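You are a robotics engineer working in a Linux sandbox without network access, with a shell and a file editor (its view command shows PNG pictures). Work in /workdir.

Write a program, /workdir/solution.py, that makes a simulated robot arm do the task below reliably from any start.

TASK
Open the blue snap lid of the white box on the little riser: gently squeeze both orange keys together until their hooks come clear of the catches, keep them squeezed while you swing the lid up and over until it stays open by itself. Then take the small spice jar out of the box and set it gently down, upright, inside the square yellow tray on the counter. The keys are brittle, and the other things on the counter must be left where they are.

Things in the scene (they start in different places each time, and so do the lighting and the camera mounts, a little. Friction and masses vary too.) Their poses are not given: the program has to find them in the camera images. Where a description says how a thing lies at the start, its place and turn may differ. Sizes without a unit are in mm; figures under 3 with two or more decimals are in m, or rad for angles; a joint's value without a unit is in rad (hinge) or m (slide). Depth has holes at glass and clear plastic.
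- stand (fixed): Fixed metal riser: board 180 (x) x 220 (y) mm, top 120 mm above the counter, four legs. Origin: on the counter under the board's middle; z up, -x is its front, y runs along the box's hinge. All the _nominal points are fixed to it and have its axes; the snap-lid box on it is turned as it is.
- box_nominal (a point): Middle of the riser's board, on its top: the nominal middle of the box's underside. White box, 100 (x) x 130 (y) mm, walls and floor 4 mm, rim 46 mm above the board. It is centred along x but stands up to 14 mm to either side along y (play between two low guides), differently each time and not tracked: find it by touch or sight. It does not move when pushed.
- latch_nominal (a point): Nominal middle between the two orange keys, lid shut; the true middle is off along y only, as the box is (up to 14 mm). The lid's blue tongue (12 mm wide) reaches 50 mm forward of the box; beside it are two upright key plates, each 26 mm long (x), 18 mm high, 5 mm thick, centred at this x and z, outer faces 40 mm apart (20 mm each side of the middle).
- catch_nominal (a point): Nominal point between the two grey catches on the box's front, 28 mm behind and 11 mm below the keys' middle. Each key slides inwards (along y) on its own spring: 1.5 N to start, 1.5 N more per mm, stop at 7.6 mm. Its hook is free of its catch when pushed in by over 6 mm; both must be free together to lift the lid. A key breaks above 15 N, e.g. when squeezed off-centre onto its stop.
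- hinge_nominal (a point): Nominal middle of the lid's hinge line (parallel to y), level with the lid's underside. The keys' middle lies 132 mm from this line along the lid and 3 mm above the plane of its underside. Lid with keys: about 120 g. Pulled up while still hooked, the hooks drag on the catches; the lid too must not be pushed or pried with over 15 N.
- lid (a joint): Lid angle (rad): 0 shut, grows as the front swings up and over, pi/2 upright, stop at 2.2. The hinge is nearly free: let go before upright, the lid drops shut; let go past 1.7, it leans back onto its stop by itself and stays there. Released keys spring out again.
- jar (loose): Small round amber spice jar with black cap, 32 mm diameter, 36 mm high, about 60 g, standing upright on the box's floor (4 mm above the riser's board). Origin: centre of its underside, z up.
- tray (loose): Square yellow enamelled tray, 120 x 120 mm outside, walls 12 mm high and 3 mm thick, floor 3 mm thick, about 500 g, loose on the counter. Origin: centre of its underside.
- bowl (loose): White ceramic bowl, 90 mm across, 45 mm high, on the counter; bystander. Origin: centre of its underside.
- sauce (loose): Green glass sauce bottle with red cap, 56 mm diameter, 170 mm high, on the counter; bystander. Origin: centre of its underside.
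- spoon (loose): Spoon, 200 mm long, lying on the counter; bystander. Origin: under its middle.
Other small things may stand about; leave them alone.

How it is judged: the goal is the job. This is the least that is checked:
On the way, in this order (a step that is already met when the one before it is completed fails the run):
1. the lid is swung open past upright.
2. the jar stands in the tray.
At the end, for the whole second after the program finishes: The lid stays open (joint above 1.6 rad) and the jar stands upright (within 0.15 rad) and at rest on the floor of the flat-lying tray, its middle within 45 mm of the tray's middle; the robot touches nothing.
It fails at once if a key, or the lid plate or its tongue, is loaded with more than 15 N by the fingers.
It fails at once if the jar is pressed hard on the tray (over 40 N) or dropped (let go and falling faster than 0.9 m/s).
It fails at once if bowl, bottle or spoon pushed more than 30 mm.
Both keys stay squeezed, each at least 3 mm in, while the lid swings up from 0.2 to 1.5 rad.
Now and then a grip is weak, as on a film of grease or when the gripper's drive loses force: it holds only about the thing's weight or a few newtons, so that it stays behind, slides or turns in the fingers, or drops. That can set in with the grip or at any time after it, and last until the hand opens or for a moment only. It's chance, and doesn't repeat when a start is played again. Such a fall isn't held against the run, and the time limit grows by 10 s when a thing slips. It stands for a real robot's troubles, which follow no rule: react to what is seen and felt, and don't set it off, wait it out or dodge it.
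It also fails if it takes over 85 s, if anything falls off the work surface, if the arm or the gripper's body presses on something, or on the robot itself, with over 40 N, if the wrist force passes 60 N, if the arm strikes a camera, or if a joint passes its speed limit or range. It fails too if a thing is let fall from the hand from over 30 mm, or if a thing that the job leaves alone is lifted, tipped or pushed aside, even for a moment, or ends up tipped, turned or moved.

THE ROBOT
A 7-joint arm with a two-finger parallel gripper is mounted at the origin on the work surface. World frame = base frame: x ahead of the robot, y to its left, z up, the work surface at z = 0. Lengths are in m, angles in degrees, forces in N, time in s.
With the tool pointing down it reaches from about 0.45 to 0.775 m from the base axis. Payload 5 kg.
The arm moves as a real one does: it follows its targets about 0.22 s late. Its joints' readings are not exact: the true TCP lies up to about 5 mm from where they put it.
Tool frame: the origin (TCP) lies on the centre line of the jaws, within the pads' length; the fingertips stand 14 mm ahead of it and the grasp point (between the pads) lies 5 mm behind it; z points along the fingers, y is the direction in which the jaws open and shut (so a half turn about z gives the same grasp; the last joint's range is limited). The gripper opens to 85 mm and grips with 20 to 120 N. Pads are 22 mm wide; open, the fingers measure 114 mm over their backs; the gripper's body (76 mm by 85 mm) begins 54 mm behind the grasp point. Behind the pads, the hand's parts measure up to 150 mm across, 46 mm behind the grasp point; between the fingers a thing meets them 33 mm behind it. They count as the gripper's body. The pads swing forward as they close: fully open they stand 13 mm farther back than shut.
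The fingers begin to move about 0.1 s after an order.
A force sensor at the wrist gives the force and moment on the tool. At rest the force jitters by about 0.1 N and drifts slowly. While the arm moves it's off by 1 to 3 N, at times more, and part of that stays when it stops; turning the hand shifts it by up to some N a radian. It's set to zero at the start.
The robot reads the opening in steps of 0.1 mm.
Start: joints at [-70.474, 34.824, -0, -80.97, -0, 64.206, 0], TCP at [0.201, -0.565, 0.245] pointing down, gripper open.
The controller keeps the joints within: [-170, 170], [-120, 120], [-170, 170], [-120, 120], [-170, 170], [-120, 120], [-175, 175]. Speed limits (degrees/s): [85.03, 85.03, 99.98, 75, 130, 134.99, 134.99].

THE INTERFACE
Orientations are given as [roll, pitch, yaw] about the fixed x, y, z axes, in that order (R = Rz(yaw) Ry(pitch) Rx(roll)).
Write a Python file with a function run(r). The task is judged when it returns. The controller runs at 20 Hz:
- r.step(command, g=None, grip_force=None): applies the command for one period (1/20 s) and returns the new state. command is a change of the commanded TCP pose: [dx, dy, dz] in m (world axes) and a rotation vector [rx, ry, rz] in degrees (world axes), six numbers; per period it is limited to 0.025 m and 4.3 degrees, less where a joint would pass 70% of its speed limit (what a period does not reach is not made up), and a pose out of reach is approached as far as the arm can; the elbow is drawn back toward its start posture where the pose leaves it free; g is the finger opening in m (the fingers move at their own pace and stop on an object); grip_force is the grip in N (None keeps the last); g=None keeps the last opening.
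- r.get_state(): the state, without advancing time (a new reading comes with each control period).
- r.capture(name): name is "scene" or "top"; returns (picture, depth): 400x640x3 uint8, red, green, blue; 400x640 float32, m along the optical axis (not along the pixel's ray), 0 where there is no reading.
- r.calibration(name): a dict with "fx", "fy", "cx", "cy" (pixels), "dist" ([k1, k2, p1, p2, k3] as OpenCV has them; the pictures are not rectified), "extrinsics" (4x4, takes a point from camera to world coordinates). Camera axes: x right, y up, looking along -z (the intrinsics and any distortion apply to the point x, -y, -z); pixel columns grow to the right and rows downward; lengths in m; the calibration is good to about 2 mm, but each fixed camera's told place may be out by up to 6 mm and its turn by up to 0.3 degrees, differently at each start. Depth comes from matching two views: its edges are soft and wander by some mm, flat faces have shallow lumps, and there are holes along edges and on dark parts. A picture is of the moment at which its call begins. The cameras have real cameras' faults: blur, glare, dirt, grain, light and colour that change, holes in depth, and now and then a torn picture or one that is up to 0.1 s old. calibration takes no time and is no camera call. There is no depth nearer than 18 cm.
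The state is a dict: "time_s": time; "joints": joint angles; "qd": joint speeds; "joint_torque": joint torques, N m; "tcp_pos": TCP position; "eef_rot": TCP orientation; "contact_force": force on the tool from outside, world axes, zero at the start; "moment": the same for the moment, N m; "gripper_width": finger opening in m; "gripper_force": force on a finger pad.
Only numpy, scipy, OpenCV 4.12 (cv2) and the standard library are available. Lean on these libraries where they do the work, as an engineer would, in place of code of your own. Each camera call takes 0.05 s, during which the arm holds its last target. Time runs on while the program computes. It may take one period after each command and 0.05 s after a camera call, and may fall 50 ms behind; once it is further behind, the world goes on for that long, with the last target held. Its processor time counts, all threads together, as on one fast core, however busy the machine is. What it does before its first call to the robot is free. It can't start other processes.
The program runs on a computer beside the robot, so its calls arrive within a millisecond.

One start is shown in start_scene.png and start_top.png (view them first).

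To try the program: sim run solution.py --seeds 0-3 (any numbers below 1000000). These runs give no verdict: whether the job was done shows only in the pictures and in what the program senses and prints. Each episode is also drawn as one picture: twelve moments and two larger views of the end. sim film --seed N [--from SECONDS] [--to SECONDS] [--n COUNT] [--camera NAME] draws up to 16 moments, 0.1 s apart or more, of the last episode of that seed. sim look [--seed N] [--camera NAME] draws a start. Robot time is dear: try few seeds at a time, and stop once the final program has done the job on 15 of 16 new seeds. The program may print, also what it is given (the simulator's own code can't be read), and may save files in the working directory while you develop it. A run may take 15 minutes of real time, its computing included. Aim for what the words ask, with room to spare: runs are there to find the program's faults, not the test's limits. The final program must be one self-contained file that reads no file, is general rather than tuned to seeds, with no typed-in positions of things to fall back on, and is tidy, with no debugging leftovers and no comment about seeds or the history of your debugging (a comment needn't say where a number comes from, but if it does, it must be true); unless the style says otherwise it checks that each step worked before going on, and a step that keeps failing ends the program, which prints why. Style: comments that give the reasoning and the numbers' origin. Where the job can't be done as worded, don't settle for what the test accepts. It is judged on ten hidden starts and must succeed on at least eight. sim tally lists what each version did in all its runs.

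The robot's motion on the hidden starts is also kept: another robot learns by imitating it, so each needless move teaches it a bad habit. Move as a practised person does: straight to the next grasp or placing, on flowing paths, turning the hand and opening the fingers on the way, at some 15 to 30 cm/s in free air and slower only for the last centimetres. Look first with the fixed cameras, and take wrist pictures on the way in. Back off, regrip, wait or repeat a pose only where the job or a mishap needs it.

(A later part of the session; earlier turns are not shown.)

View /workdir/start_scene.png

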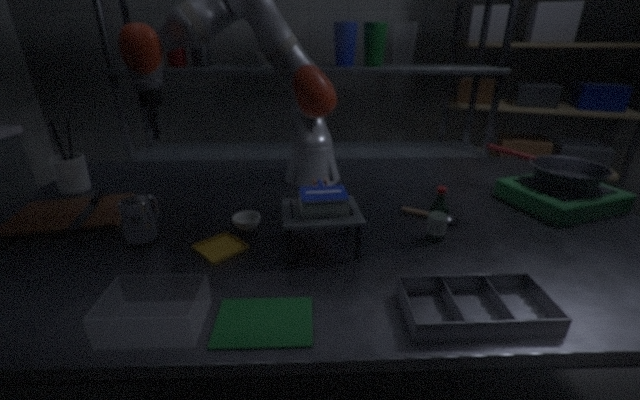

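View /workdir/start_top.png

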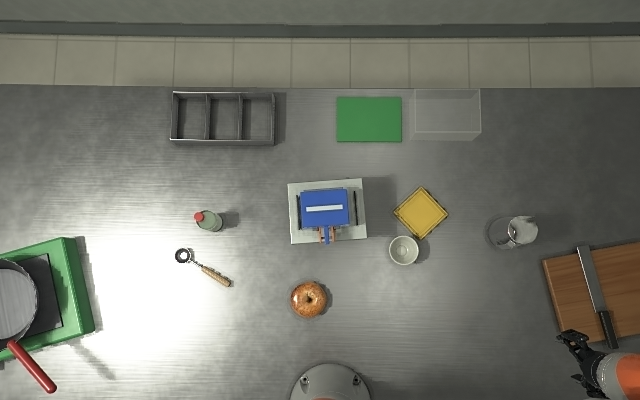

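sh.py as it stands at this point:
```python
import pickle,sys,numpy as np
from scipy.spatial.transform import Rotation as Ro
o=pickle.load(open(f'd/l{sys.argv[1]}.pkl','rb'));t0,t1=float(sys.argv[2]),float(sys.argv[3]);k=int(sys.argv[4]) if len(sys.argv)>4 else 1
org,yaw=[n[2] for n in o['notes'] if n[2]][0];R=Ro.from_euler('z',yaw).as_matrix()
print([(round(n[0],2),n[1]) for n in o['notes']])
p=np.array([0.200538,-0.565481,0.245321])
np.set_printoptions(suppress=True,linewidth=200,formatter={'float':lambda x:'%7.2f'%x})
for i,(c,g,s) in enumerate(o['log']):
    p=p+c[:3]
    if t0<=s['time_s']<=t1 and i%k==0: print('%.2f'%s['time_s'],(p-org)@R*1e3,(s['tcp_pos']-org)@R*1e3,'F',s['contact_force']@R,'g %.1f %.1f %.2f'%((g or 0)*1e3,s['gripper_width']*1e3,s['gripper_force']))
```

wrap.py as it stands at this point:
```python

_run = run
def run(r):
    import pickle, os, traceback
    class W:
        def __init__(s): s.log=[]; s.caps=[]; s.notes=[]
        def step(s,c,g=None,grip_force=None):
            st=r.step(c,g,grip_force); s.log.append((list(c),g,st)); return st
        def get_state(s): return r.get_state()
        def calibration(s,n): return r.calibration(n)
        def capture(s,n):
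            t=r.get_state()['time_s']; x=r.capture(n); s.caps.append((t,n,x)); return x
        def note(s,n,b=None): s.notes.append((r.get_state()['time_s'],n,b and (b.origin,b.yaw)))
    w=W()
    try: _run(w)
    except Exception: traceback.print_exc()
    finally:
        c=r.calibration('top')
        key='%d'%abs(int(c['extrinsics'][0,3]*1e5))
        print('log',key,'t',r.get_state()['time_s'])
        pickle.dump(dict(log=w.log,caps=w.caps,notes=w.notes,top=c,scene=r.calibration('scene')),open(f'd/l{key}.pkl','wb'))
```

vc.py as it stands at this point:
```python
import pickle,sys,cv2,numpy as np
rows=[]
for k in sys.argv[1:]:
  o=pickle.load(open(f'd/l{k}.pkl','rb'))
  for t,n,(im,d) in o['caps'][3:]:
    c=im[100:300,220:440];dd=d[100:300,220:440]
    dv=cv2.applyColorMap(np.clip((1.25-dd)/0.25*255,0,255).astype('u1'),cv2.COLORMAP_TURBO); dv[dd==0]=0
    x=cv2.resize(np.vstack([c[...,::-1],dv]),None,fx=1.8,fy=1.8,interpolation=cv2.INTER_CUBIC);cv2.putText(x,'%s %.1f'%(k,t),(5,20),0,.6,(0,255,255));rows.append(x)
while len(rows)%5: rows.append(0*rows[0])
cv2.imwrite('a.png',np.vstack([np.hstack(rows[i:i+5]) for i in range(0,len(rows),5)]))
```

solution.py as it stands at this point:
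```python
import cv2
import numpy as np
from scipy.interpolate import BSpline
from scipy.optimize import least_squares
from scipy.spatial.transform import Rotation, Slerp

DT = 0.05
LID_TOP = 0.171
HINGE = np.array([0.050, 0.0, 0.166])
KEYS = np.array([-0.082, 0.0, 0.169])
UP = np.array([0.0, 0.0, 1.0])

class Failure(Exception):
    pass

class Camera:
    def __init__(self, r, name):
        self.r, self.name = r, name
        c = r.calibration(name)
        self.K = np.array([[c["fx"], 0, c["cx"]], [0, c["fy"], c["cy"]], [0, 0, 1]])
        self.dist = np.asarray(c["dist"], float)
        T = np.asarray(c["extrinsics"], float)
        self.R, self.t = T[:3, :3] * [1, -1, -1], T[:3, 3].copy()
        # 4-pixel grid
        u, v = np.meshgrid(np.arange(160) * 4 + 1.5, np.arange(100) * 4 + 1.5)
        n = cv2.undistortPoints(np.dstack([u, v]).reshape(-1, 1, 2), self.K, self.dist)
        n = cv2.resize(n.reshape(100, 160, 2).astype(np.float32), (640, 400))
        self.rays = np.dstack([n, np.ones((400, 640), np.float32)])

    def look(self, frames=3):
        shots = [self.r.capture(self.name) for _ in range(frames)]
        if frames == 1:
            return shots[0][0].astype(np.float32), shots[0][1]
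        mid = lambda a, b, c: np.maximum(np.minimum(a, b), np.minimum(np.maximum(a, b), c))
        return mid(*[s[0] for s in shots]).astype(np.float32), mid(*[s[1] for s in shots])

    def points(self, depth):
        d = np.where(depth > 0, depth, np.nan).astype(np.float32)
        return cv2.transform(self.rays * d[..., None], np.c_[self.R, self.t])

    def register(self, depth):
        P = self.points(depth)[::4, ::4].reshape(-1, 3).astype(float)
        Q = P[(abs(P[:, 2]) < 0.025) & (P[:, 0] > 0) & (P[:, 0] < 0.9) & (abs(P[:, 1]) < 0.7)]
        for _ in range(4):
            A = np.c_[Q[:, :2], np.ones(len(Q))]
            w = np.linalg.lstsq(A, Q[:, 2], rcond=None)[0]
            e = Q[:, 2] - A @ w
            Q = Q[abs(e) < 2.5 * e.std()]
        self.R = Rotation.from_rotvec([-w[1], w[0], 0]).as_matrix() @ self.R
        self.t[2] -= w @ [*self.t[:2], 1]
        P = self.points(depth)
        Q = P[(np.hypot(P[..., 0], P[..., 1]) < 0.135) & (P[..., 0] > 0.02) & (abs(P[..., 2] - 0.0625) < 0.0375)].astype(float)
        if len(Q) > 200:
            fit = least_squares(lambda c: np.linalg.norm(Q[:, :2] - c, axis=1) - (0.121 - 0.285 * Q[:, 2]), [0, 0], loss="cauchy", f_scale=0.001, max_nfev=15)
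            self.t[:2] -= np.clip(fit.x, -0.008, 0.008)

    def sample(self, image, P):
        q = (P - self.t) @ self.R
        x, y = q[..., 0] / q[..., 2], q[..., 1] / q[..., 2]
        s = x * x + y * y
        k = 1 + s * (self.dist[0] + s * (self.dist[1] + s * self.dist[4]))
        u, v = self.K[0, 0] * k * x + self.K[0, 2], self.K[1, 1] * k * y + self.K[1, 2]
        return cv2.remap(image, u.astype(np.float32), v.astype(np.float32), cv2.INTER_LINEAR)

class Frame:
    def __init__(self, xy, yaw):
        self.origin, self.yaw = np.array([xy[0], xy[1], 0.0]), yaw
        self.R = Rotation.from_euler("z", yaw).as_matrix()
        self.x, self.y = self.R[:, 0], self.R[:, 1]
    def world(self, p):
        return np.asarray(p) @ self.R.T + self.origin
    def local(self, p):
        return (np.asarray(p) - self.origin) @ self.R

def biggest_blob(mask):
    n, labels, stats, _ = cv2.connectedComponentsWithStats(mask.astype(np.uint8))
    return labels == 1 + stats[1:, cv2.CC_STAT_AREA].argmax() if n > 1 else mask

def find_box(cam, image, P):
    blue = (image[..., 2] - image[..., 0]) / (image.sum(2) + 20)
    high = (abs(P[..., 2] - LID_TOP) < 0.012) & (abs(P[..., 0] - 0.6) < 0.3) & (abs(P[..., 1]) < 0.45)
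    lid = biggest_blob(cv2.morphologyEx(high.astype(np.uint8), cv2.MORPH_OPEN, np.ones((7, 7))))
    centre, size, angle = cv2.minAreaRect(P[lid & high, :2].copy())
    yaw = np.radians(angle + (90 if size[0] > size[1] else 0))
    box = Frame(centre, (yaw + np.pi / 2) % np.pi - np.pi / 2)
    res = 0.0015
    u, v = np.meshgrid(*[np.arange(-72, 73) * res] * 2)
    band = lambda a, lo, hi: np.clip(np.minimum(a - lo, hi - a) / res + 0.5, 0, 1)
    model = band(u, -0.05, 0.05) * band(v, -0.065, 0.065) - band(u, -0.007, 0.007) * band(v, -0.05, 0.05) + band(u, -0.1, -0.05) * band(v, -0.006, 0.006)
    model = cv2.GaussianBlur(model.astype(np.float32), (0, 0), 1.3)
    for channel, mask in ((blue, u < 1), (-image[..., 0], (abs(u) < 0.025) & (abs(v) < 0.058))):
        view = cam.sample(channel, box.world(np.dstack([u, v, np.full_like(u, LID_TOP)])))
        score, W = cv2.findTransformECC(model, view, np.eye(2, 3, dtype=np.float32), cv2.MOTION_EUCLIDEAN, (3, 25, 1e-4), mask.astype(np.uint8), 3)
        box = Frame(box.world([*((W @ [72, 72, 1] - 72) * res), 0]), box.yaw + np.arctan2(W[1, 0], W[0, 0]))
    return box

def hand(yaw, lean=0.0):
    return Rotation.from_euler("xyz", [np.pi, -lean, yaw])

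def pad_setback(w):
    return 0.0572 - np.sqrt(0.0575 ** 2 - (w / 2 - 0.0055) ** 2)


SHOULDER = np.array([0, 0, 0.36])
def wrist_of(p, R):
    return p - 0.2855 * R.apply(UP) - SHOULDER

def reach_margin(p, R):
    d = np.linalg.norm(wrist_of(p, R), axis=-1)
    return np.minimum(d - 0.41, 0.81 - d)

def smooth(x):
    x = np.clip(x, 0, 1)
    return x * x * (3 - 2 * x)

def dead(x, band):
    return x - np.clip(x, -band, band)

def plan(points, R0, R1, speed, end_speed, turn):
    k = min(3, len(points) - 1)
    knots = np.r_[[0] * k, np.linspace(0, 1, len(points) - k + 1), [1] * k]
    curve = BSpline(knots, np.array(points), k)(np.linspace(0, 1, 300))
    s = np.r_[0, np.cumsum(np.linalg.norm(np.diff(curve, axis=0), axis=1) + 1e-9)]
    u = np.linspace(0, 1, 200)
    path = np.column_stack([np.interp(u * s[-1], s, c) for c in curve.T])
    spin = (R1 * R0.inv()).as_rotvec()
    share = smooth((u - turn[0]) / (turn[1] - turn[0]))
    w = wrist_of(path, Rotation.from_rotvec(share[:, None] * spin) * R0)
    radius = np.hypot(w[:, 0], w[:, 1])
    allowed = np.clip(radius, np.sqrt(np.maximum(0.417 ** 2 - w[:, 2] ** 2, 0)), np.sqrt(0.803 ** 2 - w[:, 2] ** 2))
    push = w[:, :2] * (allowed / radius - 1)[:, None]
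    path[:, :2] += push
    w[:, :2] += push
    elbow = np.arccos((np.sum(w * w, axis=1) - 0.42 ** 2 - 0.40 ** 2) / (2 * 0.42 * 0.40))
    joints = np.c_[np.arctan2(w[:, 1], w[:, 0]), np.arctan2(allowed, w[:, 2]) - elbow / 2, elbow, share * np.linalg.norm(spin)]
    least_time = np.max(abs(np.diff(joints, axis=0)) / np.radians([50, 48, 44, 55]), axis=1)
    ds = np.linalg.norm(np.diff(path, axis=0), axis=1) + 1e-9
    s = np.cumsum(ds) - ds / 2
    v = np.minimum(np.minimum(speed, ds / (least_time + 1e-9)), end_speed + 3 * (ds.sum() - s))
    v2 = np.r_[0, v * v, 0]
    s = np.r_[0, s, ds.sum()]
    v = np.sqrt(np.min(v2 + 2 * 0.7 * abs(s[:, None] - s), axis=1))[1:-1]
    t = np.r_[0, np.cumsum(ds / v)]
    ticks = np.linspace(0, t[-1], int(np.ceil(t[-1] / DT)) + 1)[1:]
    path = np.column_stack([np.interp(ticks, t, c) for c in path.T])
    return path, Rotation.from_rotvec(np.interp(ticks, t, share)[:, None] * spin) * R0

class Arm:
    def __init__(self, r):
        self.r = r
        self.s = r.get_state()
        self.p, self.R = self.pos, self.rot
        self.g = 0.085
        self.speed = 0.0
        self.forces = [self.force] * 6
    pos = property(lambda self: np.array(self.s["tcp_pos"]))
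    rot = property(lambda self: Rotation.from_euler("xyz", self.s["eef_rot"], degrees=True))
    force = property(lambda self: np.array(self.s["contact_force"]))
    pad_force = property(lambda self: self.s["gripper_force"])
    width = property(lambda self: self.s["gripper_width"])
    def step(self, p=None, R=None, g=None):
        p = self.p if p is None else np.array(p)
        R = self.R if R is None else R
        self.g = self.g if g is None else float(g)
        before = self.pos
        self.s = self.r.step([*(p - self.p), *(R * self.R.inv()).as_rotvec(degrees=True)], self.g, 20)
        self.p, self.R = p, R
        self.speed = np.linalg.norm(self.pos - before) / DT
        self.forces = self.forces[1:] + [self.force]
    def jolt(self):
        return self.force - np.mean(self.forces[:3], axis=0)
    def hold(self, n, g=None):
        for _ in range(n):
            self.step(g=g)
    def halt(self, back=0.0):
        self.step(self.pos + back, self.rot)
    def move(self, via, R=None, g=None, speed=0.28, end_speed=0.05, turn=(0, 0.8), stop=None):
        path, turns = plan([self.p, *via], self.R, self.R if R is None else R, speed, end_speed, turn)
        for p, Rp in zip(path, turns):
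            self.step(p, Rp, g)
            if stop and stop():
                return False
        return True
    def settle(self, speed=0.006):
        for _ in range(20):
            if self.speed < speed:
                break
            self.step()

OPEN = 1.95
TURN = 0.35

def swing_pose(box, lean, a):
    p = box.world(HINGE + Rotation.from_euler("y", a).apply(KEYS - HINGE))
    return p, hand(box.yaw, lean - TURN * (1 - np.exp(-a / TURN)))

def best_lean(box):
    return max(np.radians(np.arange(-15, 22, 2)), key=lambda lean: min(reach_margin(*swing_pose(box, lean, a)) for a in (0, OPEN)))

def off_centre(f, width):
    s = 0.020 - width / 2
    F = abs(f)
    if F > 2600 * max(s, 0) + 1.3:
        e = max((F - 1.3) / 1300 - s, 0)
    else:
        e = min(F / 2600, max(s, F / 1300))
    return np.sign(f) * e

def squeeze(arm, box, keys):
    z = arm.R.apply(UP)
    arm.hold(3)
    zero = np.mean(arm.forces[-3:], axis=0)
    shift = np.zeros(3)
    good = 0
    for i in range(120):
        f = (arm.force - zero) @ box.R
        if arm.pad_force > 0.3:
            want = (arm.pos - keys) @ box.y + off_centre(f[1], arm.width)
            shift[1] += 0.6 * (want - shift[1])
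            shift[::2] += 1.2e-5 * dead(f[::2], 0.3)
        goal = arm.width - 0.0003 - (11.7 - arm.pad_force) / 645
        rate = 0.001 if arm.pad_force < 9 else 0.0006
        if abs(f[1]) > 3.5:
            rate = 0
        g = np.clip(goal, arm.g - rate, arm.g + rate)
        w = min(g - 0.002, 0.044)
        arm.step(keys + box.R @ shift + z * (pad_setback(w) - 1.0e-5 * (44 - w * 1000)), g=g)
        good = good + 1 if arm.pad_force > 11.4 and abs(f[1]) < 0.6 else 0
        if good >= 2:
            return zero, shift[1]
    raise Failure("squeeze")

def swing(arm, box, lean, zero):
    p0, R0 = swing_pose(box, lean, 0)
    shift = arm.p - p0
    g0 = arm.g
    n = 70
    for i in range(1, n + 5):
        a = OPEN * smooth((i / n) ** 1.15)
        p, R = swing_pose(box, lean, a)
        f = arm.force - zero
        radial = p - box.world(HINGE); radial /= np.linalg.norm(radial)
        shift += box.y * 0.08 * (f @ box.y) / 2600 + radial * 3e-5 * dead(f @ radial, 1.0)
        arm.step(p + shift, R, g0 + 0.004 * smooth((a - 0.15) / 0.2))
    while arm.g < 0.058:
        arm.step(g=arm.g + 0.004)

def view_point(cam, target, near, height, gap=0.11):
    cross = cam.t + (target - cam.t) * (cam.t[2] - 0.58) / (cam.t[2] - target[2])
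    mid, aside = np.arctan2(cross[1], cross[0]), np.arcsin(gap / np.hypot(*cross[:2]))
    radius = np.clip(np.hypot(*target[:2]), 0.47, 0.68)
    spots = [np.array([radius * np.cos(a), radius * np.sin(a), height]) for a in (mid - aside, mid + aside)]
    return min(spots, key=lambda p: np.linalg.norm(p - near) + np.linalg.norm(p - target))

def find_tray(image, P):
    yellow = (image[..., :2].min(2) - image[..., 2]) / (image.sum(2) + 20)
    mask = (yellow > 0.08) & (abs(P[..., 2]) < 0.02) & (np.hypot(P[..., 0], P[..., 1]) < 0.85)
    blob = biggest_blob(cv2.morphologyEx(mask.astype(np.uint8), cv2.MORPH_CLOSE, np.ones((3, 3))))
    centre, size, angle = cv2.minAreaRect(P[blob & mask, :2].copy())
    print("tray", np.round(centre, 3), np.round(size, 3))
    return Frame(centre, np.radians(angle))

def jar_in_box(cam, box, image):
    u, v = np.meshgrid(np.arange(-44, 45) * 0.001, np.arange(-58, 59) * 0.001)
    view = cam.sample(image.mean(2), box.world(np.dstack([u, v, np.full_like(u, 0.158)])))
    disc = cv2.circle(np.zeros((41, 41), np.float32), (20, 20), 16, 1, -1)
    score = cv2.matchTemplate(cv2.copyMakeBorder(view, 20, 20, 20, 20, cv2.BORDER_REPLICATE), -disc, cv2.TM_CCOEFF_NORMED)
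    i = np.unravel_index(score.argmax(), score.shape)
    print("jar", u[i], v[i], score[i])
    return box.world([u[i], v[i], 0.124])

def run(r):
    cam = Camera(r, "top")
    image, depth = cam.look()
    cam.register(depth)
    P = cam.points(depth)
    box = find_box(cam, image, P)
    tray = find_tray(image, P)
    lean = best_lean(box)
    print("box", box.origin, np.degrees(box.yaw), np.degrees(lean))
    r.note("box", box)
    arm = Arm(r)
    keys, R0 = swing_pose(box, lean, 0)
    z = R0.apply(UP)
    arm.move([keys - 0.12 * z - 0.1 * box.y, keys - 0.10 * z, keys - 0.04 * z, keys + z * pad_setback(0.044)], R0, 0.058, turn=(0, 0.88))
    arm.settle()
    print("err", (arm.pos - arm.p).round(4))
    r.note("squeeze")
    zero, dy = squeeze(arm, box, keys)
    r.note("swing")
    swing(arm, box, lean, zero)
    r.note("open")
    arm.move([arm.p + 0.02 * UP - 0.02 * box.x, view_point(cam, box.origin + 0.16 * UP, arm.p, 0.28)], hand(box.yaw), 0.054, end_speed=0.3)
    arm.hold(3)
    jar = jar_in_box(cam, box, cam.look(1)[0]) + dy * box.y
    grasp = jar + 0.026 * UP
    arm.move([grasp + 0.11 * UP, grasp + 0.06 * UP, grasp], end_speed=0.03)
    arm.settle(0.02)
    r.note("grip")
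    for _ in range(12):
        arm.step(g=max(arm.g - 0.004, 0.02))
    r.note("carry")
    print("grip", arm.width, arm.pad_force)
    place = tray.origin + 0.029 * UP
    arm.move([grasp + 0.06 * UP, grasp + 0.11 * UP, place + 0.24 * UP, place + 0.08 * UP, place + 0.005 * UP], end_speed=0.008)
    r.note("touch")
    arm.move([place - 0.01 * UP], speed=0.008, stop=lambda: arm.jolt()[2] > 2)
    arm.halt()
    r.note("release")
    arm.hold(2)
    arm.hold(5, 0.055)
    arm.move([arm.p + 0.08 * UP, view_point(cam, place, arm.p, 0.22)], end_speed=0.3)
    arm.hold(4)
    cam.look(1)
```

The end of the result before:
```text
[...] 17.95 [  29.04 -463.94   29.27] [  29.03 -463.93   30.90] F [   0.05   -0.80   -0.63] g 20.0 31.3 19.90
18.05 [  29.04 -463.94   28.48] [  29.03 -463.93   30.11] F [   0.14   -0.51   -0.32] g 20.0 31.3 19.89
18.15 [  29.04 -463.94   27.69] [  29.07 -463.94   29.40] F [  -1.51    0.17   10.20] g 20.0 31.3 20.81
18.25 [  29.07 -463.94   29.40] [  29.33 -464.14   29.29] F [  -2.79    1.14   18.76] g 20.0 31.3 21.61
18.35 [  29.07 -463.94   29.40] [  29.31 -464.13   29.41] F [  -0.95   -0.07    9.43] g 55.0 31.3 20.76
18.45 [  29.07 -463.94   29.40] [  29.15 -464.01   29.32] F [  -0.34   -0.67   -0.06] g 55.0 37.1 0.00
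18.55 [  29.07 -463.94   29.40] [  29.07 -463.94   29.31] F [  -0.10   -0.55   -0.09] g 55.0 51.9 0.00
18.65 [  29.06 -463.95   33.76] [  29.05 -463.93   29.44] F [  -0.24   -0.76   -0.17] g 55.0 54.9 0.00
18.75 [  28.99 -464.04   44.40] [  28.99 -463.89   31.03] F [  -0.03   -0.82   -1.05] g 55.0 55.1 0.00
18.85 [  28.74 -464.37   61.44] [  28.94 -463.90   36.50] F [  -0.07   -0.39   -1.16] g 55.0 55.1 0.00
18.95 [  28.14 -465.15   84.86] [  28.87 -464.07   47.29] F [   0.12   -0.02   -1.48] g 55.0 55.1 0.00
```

```bash
cd /workdir; python3 - <<'E'
s=open('solution.py').read()
a=s.index("def find_tray");b=s.index("def jar_in_box")
s=s[:a]+'''def find_tray(image, P):
    hue, sat, _ = cv2.split(cv2.cvtColor(cv2.blur(image, (3, 3)), cv2.COLOR_RGB2HSV))
    mask = (hue > 30) & (hue < 70) & (sat > 0.33) & (abs(P[..., 2]) < 0.02)
    n, labels, stats, _ = cv2.connectedComponentsWithStats(mask.astype(np.uint8))
    found = []
    for i in 1 + np.flatnonzero(stats[1:, cv2.CC_STAT_AREA] > 400):
        centre, size, angle = cv2.minAreaRect(P[labels == i, :2].copy())
        found.append((abs(np.array(size) - 0.12).max(), centre, angle, np.median(hue[labels == i]), np.median(sat[labels == i])))
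    print(found)
    miss, centre, angle, *_ = min(found)
    return Frame(centre, np.radians(angle))

'''+s[b:]
s=s.replace("for a in (mid - aside, mid + aside)]","for a in (mid - aside, mid + 1.45 * aside)]")
s=s.replace('''place + 0.005 * UP], end_speed=0.008)
''','''place + 0.005 * UP], end_speed=0.008, stop=lambda: arm.pad_force < 3)
    if arm.pad_force < 3:
        arm.halt(); arm.hold(5)
        arm.move([view_point(cam, arm.p * [1, 1, 0], tray.origin, 0.26, 0.18)]); arm.hold(10); cam.look(3); return
''')
s=s.replace('''    r.note("carry")
''','''    for i in range(14): arm.step(g=0.030 + i * 0.0002)
    arm.hold(4, 0.02)
    r.note("carry")
''')
open('solution.py','w').write(s)
w=open('wrap.py').read()
w=w.replace("            st=r.step(c,g,grip_force)","""            t=r.get_state()['time_s'];tc=[n[0] for n in s.notes if n[1]==DROP_AT]
            if DROP and tc and 0<t-tc[0]-s.when<0.4: g=DROP_G
            st=r.step(c,g,grip_force)""").replace("s.notes=[]","s.notes=[]; s.when=DROP and np.random.default_rng().uniform(*DROP); print('drop at',s.when)")
open('wrap.py','w').write(w)
E
cat > go <<'E'
#!/bin/bash
(cat solution.py; echo "DROP=${DROP:-None}; DROP_AT='${AT:-carry}'; DROP_G=${G:-0.036}"; cat wrap.py) > dev.py; sim run dev.py --seeds "$@"
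E
DROP="(0.8,1.9)" ./go 7-10 | tee out;  python3 sh.py $(grep -oP 'log \K\d+' out|head -1) 12.5 15.5| cut -c1-130;
cat > vd.py <<'E'
import pickle,sys,cv2,numpy as np
rows=[]
for k in sys.argv[1:]:
    o=pickle.load(open(f'd/l{k}.pkl','rb'));im,d=o['caps'][-1][2];d0=o['caps'][0][2][1]
    dv=cv2.applyColorMap(np.clip((d0-d+.01)/0.06*255,0,255).astype('u1'),cv2.COLORMAP_TURBO); dv[d==0]=0
    rows.append(cv2.resize(np.hstack([im[130:300,250:500,::-1],dv[130:300,250:500]]),None,fx=2,fy=2,interpolation=cv2.INTER_CUBIC))
if len(rows)%2: rows.append(0*rows[0])
cv2.imwrite('a.png',np.hstack([np.vstack(rows[::2]),np.vstack(rows[1::2])]))
E
python3 vd.py $(grep -oP 'log \K\d+' out)
```

View /workdir/a.png

```text
seed 7: ran (20.25 s)
  peaks (forces smoothed over 0.04 s; joint_speed as a share of its limit): {'wrist_N': 7.11, 'joint_speed': 0.49}
  printed:
    drop at 1.8811862662312375
    [(np.float64(0.009749432206153874), (0.5221384763717651, -0.16311956942081451), 5.214696407318115, np.float32(41.596245), np.float32(0.64219713))]
    box [0.61745922 0.08878962 0.        ] -22.788129357419297 21.0
    err [-0.0001  0.      0.0003]
    jar -0.016 -0.003 0.7680714
    grip 0.031339 19.74933922290802
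    log 36551 t 18.95
seed 8: ran (19.3 s)
  peaks (forces smoothed over 0.04 s; joint_speed as a share of its limit): {'wrist_N': 8.71, 'joint_speed': 0.58}
  printed:
    drop at 1.08373150856471
    [(np.float64(0.0028336244821548506), (0.4283853769302368, -0.1591765284538269), 45.50765609741211, np.float32(43.34243), np.float32(0.63579917))]
    box [0.50801387 0.05675176 0.        ] -5.500655143570883 -5.0
    err [ 0.     -0.      0.0003]
    jar -0.027 0.001 0.7458662
    grip 0.031339 19.61516708135605
    log 38062 t 18.0
seed 9: ran (19.35 s)
  peaks (forces smoothed over 0.04 s; joint_speed as a share of its limit): {'wrist_N': 7.53, 'joint_speed': 0.57}
  printed:
    drop at 1.391269702638367
    [(np.float64(0.008174379467964177), (0.5188178420066833, -0.1642005890607834), 64.7216567993164, np.float32(42.02922), np.float32(0.60806847))]
    box [0.65546593 0.01734071 0.        ] -17.93546736956261 21.0
    err [-0.0001  0.      0.0003]
    jar -0.028 -0.004 0.75127333
    grip 0.031339 19.822837114334106
    log 39539 t 18.05
seed 10: ran (19.8 s)
  peaks (forces smoothed over 0.04 s; joint_speed as a share of its limit): {'wrist_N': 7.76, 'joint_speed': 0.58}
  printed:
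    drop at 1.7336333012800424
    [(np.float64(0.003158432543277745), (0.3928428292274475, -0.2106696367263794), 62.073638916015625, np.float32(42.081448), np.float32(0.56189007))]
    box [ 0.52275717 -0.0186127   0.        ] -37.04982328488195 -5.0
    err [ 0.     -0.      0.0003]
    jar -0.02 0.01 0.6524166
    grip 0.031339 19.6335831284523
    log 37700 t 18.5
seed 7 drawn, picture: /workdir/pics/film_19_7.png
seed 8 drawn, picture: /workdir/pics/film_19_8.png
seed 9 drawn, picture: /workdir/pics/film_19_9.png
seed 10 drawn, picture: /workdir/pics/film_19_10.png
4 run
[(0.15, 'box'), (4.15, 'squeeze'), (6.2, 'swing'), (10.3, 'open'), (13.1, 'grip'), (14.6, 'carry')]
12.50 [ -15.92   -4.89  167.99] [ -12.90   -9.14  193.94] F [  -1.49    0.32   -0.38] g 54.0 54.0 0.00
12.55 [ -15.96   -4.82  164.12] [ -13.90   -7.65  187.04] F [  -0.81    0.40   -1.07] g 54.0 54.0 0.00
12.60 [ -15.98   -4.78  160.79] [ -14.60   -6.64  180.87] F [  -0.06    0.20   -1.36] g 54.0 54.0 0.00
12.65 [ -15.99   -4.76  157.90] [ -15.08   -5.96  175.43] F [  -0.80    0.95   -0.48] g 54.0 54.0 0.00
12.70 [ -16.00   -4.76  155.43] [ -15.36   -5.49  170.70] F [  -0.85    0.03   -0.23] g 54.0 54.0 0.00
12.75 [ -16.00   -4.75  153.30] [ -15.60   -5.23  166.52] F [  -0.30    0.27   -0.36] g 54.0 54.0 0.00
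12.80 [ -16.00   -4.75  151.46] [ -15.75   -5.06  162.90] F [  -0.18   -0.07   -0.33] g 54.0 54.0 0.00
12.85 [ -16.00   -4.75  150.00] [ -15.85   -4.94  159.77] F [  -0.63    0.43   -0.71] g 54.0 54.0 0.00
12.90 [ -16.00   -4.75  150.00] [ -15.91   -4.87  157.06] F [  -0.65    0.35    0.06] g 54.0 54.0 0.00
12.95 [ -16.00   -4.75  150.00] [ -15.96   -4.83  154.81] F [  -0.80    0.21   -0.26] g 54.0 54.0 0.00
13.00 [ -16.00   -4.75  150.00] [ -16.00   -4.81  153.15] F [  -0.28    0.22   -0.43] g 54.0 54.0 0.00
13.05 [ -16.00   -4.75  150.00] [ -16.01   -4.80  152.02] F [  -0.54    0.11   -0.22] g 54.0 54.0 0.00
13.10 [ -16.00   -4.75  150.00] [ -16.01   -4.78  151.28] F [  -0.52    0.01   -0.09] g 54.0 54.0 0.00
13.15 [ -16.00   -4.75  150.00] [ -16.01   -4.77  150.81] F [  -0.55    0.12    0.06] g 50.0 54.0 0.00
13.20 [ -16.00   -4.75  150.00] [ -16.01   -4.76  150.51] F [  -0.28    0.04    0.07] g 46.0 54.0 0.00
13.25 [ -16.00   -4.75  150.00] [ -16.01   -4.76  150.32] F [  -0.33    0.10    0.05] g 42.0 50.2 0.00
13.30 [ -16.00   -4.75  150.00] [ -16.01   -4.76  150.20] F [  -0.22    0.14    0.19] g 38.0 46.2 0.00
13.35 [ -16.00   -4.75  150.00] [ -16.01   -4.76  150.12] F [  -0.30    0.02    0.14] g 34.0 42.2 0.00
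13.40 [ -16.00   -4.75  150.00] [ -16.00   -4.75  150.08] F [  -0.36   -0.05    0.19] g 30.0 38.2 0.00
13.45 [ -16.00   -4.75  150.00] [ -16.00   -4.75  150.05] F [  -0.29   -0.07    0.33] g 26.0 34.2 0.00
13.50 [ -16.00   -4.75  150.00] [ -15.95   -4.71  150.13] F [  -0.46    0.08    3.69] g 22.0 31.3 19.80
13.55 [ -16.00   -4.75  150.00] [ -15.95   -4.71  150.13] F [  -0.75   -0.18    3.50] g 20.0 31.3 19.81
13.60 [ -16.00   -4.75  150.00] [ -15.95   -4.71  150.13] F [  -0.73   -0.24    3.81] g 20.0 31.3 19.82
13.65 [ -16.00   -4.75  150.00] [ -15.95   -4.71  150.13] F [  -0.72   -0.23    3.76] g 20.0 31.3 19.82
13.70 [ -16.00   -4.75  150.00] [ -15.95   -4.71  150.13] F [  -0.81   -0.03    3.75] g 20.0 31.3 19.82
13.75 [ -16.00   -4.75  150.00] [ -15.95   -4.71  150.13] F [  -0.93   -0.05    3.68] g 30.0 31.3 19.82
13.80 [ -16.00   -4.75  150.00] [ -15.95   -4.71  150.13] F [  -0.83   -0.09    3.78] g 30.2 31.3 19.82
13.85 [ -16.00   -4.75  150.00] [ -15.95   -4.71  150.13] F [  -0.72   -0.19    3.71] g 30.4 31.3 19.82
13.90 [ -16.00   -4.75  150.00] [ -15.95   -4.71  150.13] F [  -0.86   -0.23    3.68] g 30.6 31.3 19.82
13.95 [ -16.00   -4.75  150.00] [ -15.95   -4.71  150.13] F [  -0.88   -0.34    3.83] g 30.8 31.3 19.82
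14.00 [ -16.00   -4.75  150.00] [ -15.95   -4.71  150.13] F [  -0.81   -0.17    3.76] g 31.0 31.3 19.82
14.05 [ -16.00   -4.75  150.00] [ -15.95   -4.71  150.13] F [  -0.64   -0.11    3.74] g 31.2 31.3 19.82
14.10 [ -16.00   -4.75  150.00] [ -15.95   -4.71  150.13] F [  -0.70   -0.21    3.66] g 31.4 31.3 19.82
14.15 [ -16.00   -4.75  150.00] [ -15.95   -4.71  150.13] F [  -0.86   -0.18    3.81] g 31.6 31.3 19.82
14.20 [ -16.00   -4.75  150.00] [ -15.95   -4.71  150.11] F [  -0.51   -0.12    3.03] g 31.8 31.5 14.77
14.25 [ -16.00   -4.75  150.00] [ -15.96   -4.71  150.08] F [  -0.25    0.11    2.28] g 32.0 31.6 9.18
14.30 [ -16.00   -4.75  150.00] [ -15.96   -4.72  150.06] F [  -0.09    0.15    1.41] g 32.2 31.8 4.10
14.35 [ -16.00   -4.75  150.00] [ -15.97   -4.73  150.04] F [   0.08    0.07    0.76] g 32.4 31.9 0.44
14.40 [ -16.00   -4.75  150.00] [ -15.99   -4.74  150.01] F [  -0.19   -0.00    0.34] g 32.6 32.2 0.00
14.45 [ -16.00   -4.75  150.00] [ -16.00   -4.75  150.00] F [  -0.27    0.07    0.05] g 20.0 32.4 0.00
14.50 [ -16.00   -4.75  150.00] [ -16.00   -4.75  150.00] F [  -0.26   -0.13    0.19] g 20.0 32.5 0.00
14.55 [ -16.00   -4.75  150.00] [ -15.95   -4.72  150.10] F [  -0.58   -0.20    2.28] g 20.0 31.3 19.71
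14.60 [ -16.00   -4.75  150.00] [ -15.95   -4.72  150.09] F [  -0.68   -0.27    2.75] g 20.0 31.3 19.75
14.65 [ -16.00   -4.75  152.11] [ -15.95   -4.72  150.09] F [  -0.53   -0.28    2.84] g 20.0 31.3 19.75
14.70 [ -16.00   -4.75  155.53] [ -15.99   -4.74  150.18] F [  -0.35   -0.04   -0.96] g 20.0 31.3 19.88
14.75 [ -16.00   -4.76  160.78] [ -16.05   -4.78  150.71] F [  -0.52   -0.01   -1.24] g 20.0 31.3 19.88
14.80 [ -16.00   -4.80  167.75] [ -16.09   -4.80  152.12] F [  -0.49    0.02   -1.23] g 20.0 31.3 19.88
14.85 [ -15.98   -4.94  176.49] [ -16.10   -4.82  154.67] F [   0.05    0.09   -1.63] g 20.0 31.3 19.88
14.90 [ -15.94   -5.34  186.95] [ -16.10   -4.83  158.56] F [  -0.31    0.36   -1.33] g 20.0 31.3 19.88
14.95 [ -15.84   -6.38  199.11] [ -16.06   -4.88  163.94] F [  -0.27   -0.05   -1.67] g 20.0 31.3 19.88
15.00 [ -15.59   -8.96  212.58] [ -15.96   -5.08  170.89] F [  -0.69    0.13   -2.09] g 20.0 31.3 19.88
15.05 [ -15.07  -14.30  225.42] [ -15.87   -5.45  179.44] F [  -0.09    0.61   -1.35] g 20.0 31.3 19.88
15.10 [ -14.20  -23.28  235.98] [ -15.67   -6.47  189.45] F [  -0.27    1.32   -0.64] g 20.0 31.3 19.88
15.15 [ -13.07  -34.93  243.51] [ -15.31   -8.75  200.39] F [  -0.55    2.23   -0.88] g 20.0 31.3 19.89
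15.20 [ -11.82  -47.82  248.67] [ -14.77  -12.92  211.39] F [   0.13    2.16   -0.01] g 20.0 31.3 19.89
15.25 [ -10.51  -61.21  252.37] [ -14.01  -19.31  221.59] F [   0.18    1.98    0.17] g 20.0 31.3 19.89
15.30 [  -9.19  -74.84  255.06] [ -13.11  -27.80  230.38] F [   0.43    1.45    1.60] g 20.0 31.3 19.89
15.35 [  -7.85  -88.61  256.94] [ -11.99  -37.92  237.70] F [  -0.62    0.61    0.97] g 20.0 31.3 19.89
15.40 [  -6.51 -102.45  258.10] [ -10.80  -49.27  243.55] F [  -0.50    1.60    0.61] g 20.0 31.3 19.89
15.45 [  -5.16 -116.33  258.56] [  -9.55  -61.48  248.10] F [  -0.72    1.63   -0.22] g 20.0 31.3 19.89
15.50 [  -3.81 -130.22  258.32] [  -8.25  -74.28  251.53] F [  -0.85    0.91    0.06] g 20.0 31.3 19.89
```

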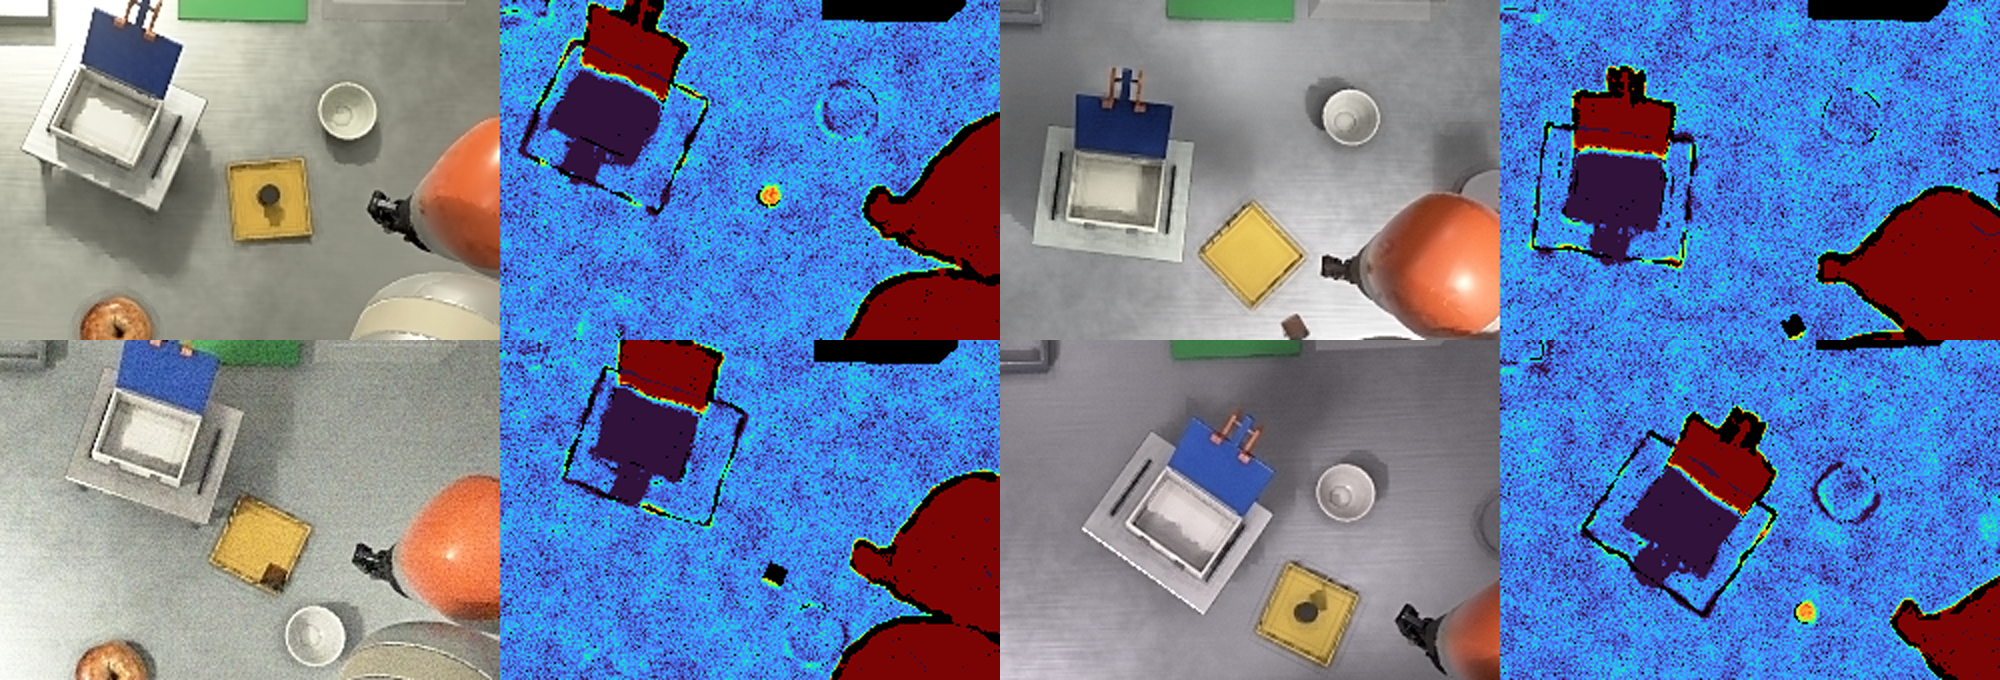

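```bash
cd /workdir; cat > vz.py <<'E'
import pickle,sys,cv2,numpy as np
rows=[]
for k,(x,y) in zip(['36551','38062','39539','37700'],[(270,196),(295,326),(273,235),(305,272)]):
    o=pickle.load(open(f'd/l{k}.pkl','rb'));im,d=o['caps'][-1][2];d0=o['caps'][0][2][1]
    im=np.median([c[2][0] for c in o['caps'][-3:]],0).astype('u1')
    x=250+x//2;y=130+y//2;s=np.s_[y-16:y+16,x-16:x+16]
    dv=cv2.applyColorMap(np.clip((d0-d+.01)/0.06*255,0,255).astype('u1'),cv2.COLORMAP_TURBO); dv[d==0]=0
    print(im[y,x-7:x+8].tolist())
    rows.append(cv2.resize(np.vstack([im[s][...,::-1],dv[s]]),None,fx=14,fy=14,interpolation=cv2.INTER_NEAREST))
cv2.imwrite('a.png',np.hstack(rows))
E
python3 vz.py
```

View /workdir/a.png

```text
[[146, 116, 55], [85, 62, 18], [61, 45, 14], [72, 61, 42], [70, 63, 50], [67, 63, 54], [66, 63, 54], [67, 63, 54], [67, 62, 50], [70, 61, 43], [70, 56, 26], [64, 43, 0], [185, 157, 95], [193, 159, 83], [196, 159, 73]]
[[240, 233, 230], [136, 123, 118], [83, 64, 57], [94, 71, 62], [106, 78, 67], [113, 82, 71], [113, 82, 70], [117, 85, 73], [115, 84, 72], [113, 84, 74], [101, 77, 67], [113, 92, 84], [105, 91, 87], [234, 226, 222], [239, 233, 233]]
[[219, 179, 99], [217, 179, 107], [166, 130, 70], [87, 50, 2], [100, 65, 23], [110, 73, 42], [99, 61, 35], [108, 67, 37], [113, 73, 42], [115, 74, 45], [99, 62, 33], [96, 59, 30], [85, 50, 20], [73, 42, 7], [206, 183, 149]]
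[[198, 166, 96], [174, 145, 85], [81, 57, 11], [79, 60, 29], [70, 55, 37], [66, 57, 47], [65, 58, 54], [64, 59, 57], [64, 59, 58], [63, 57, 56], [67, 60, 56], [67, 58, 48], [69, 56, 36], [62, 45, 12], [165, 144, 96]]
```

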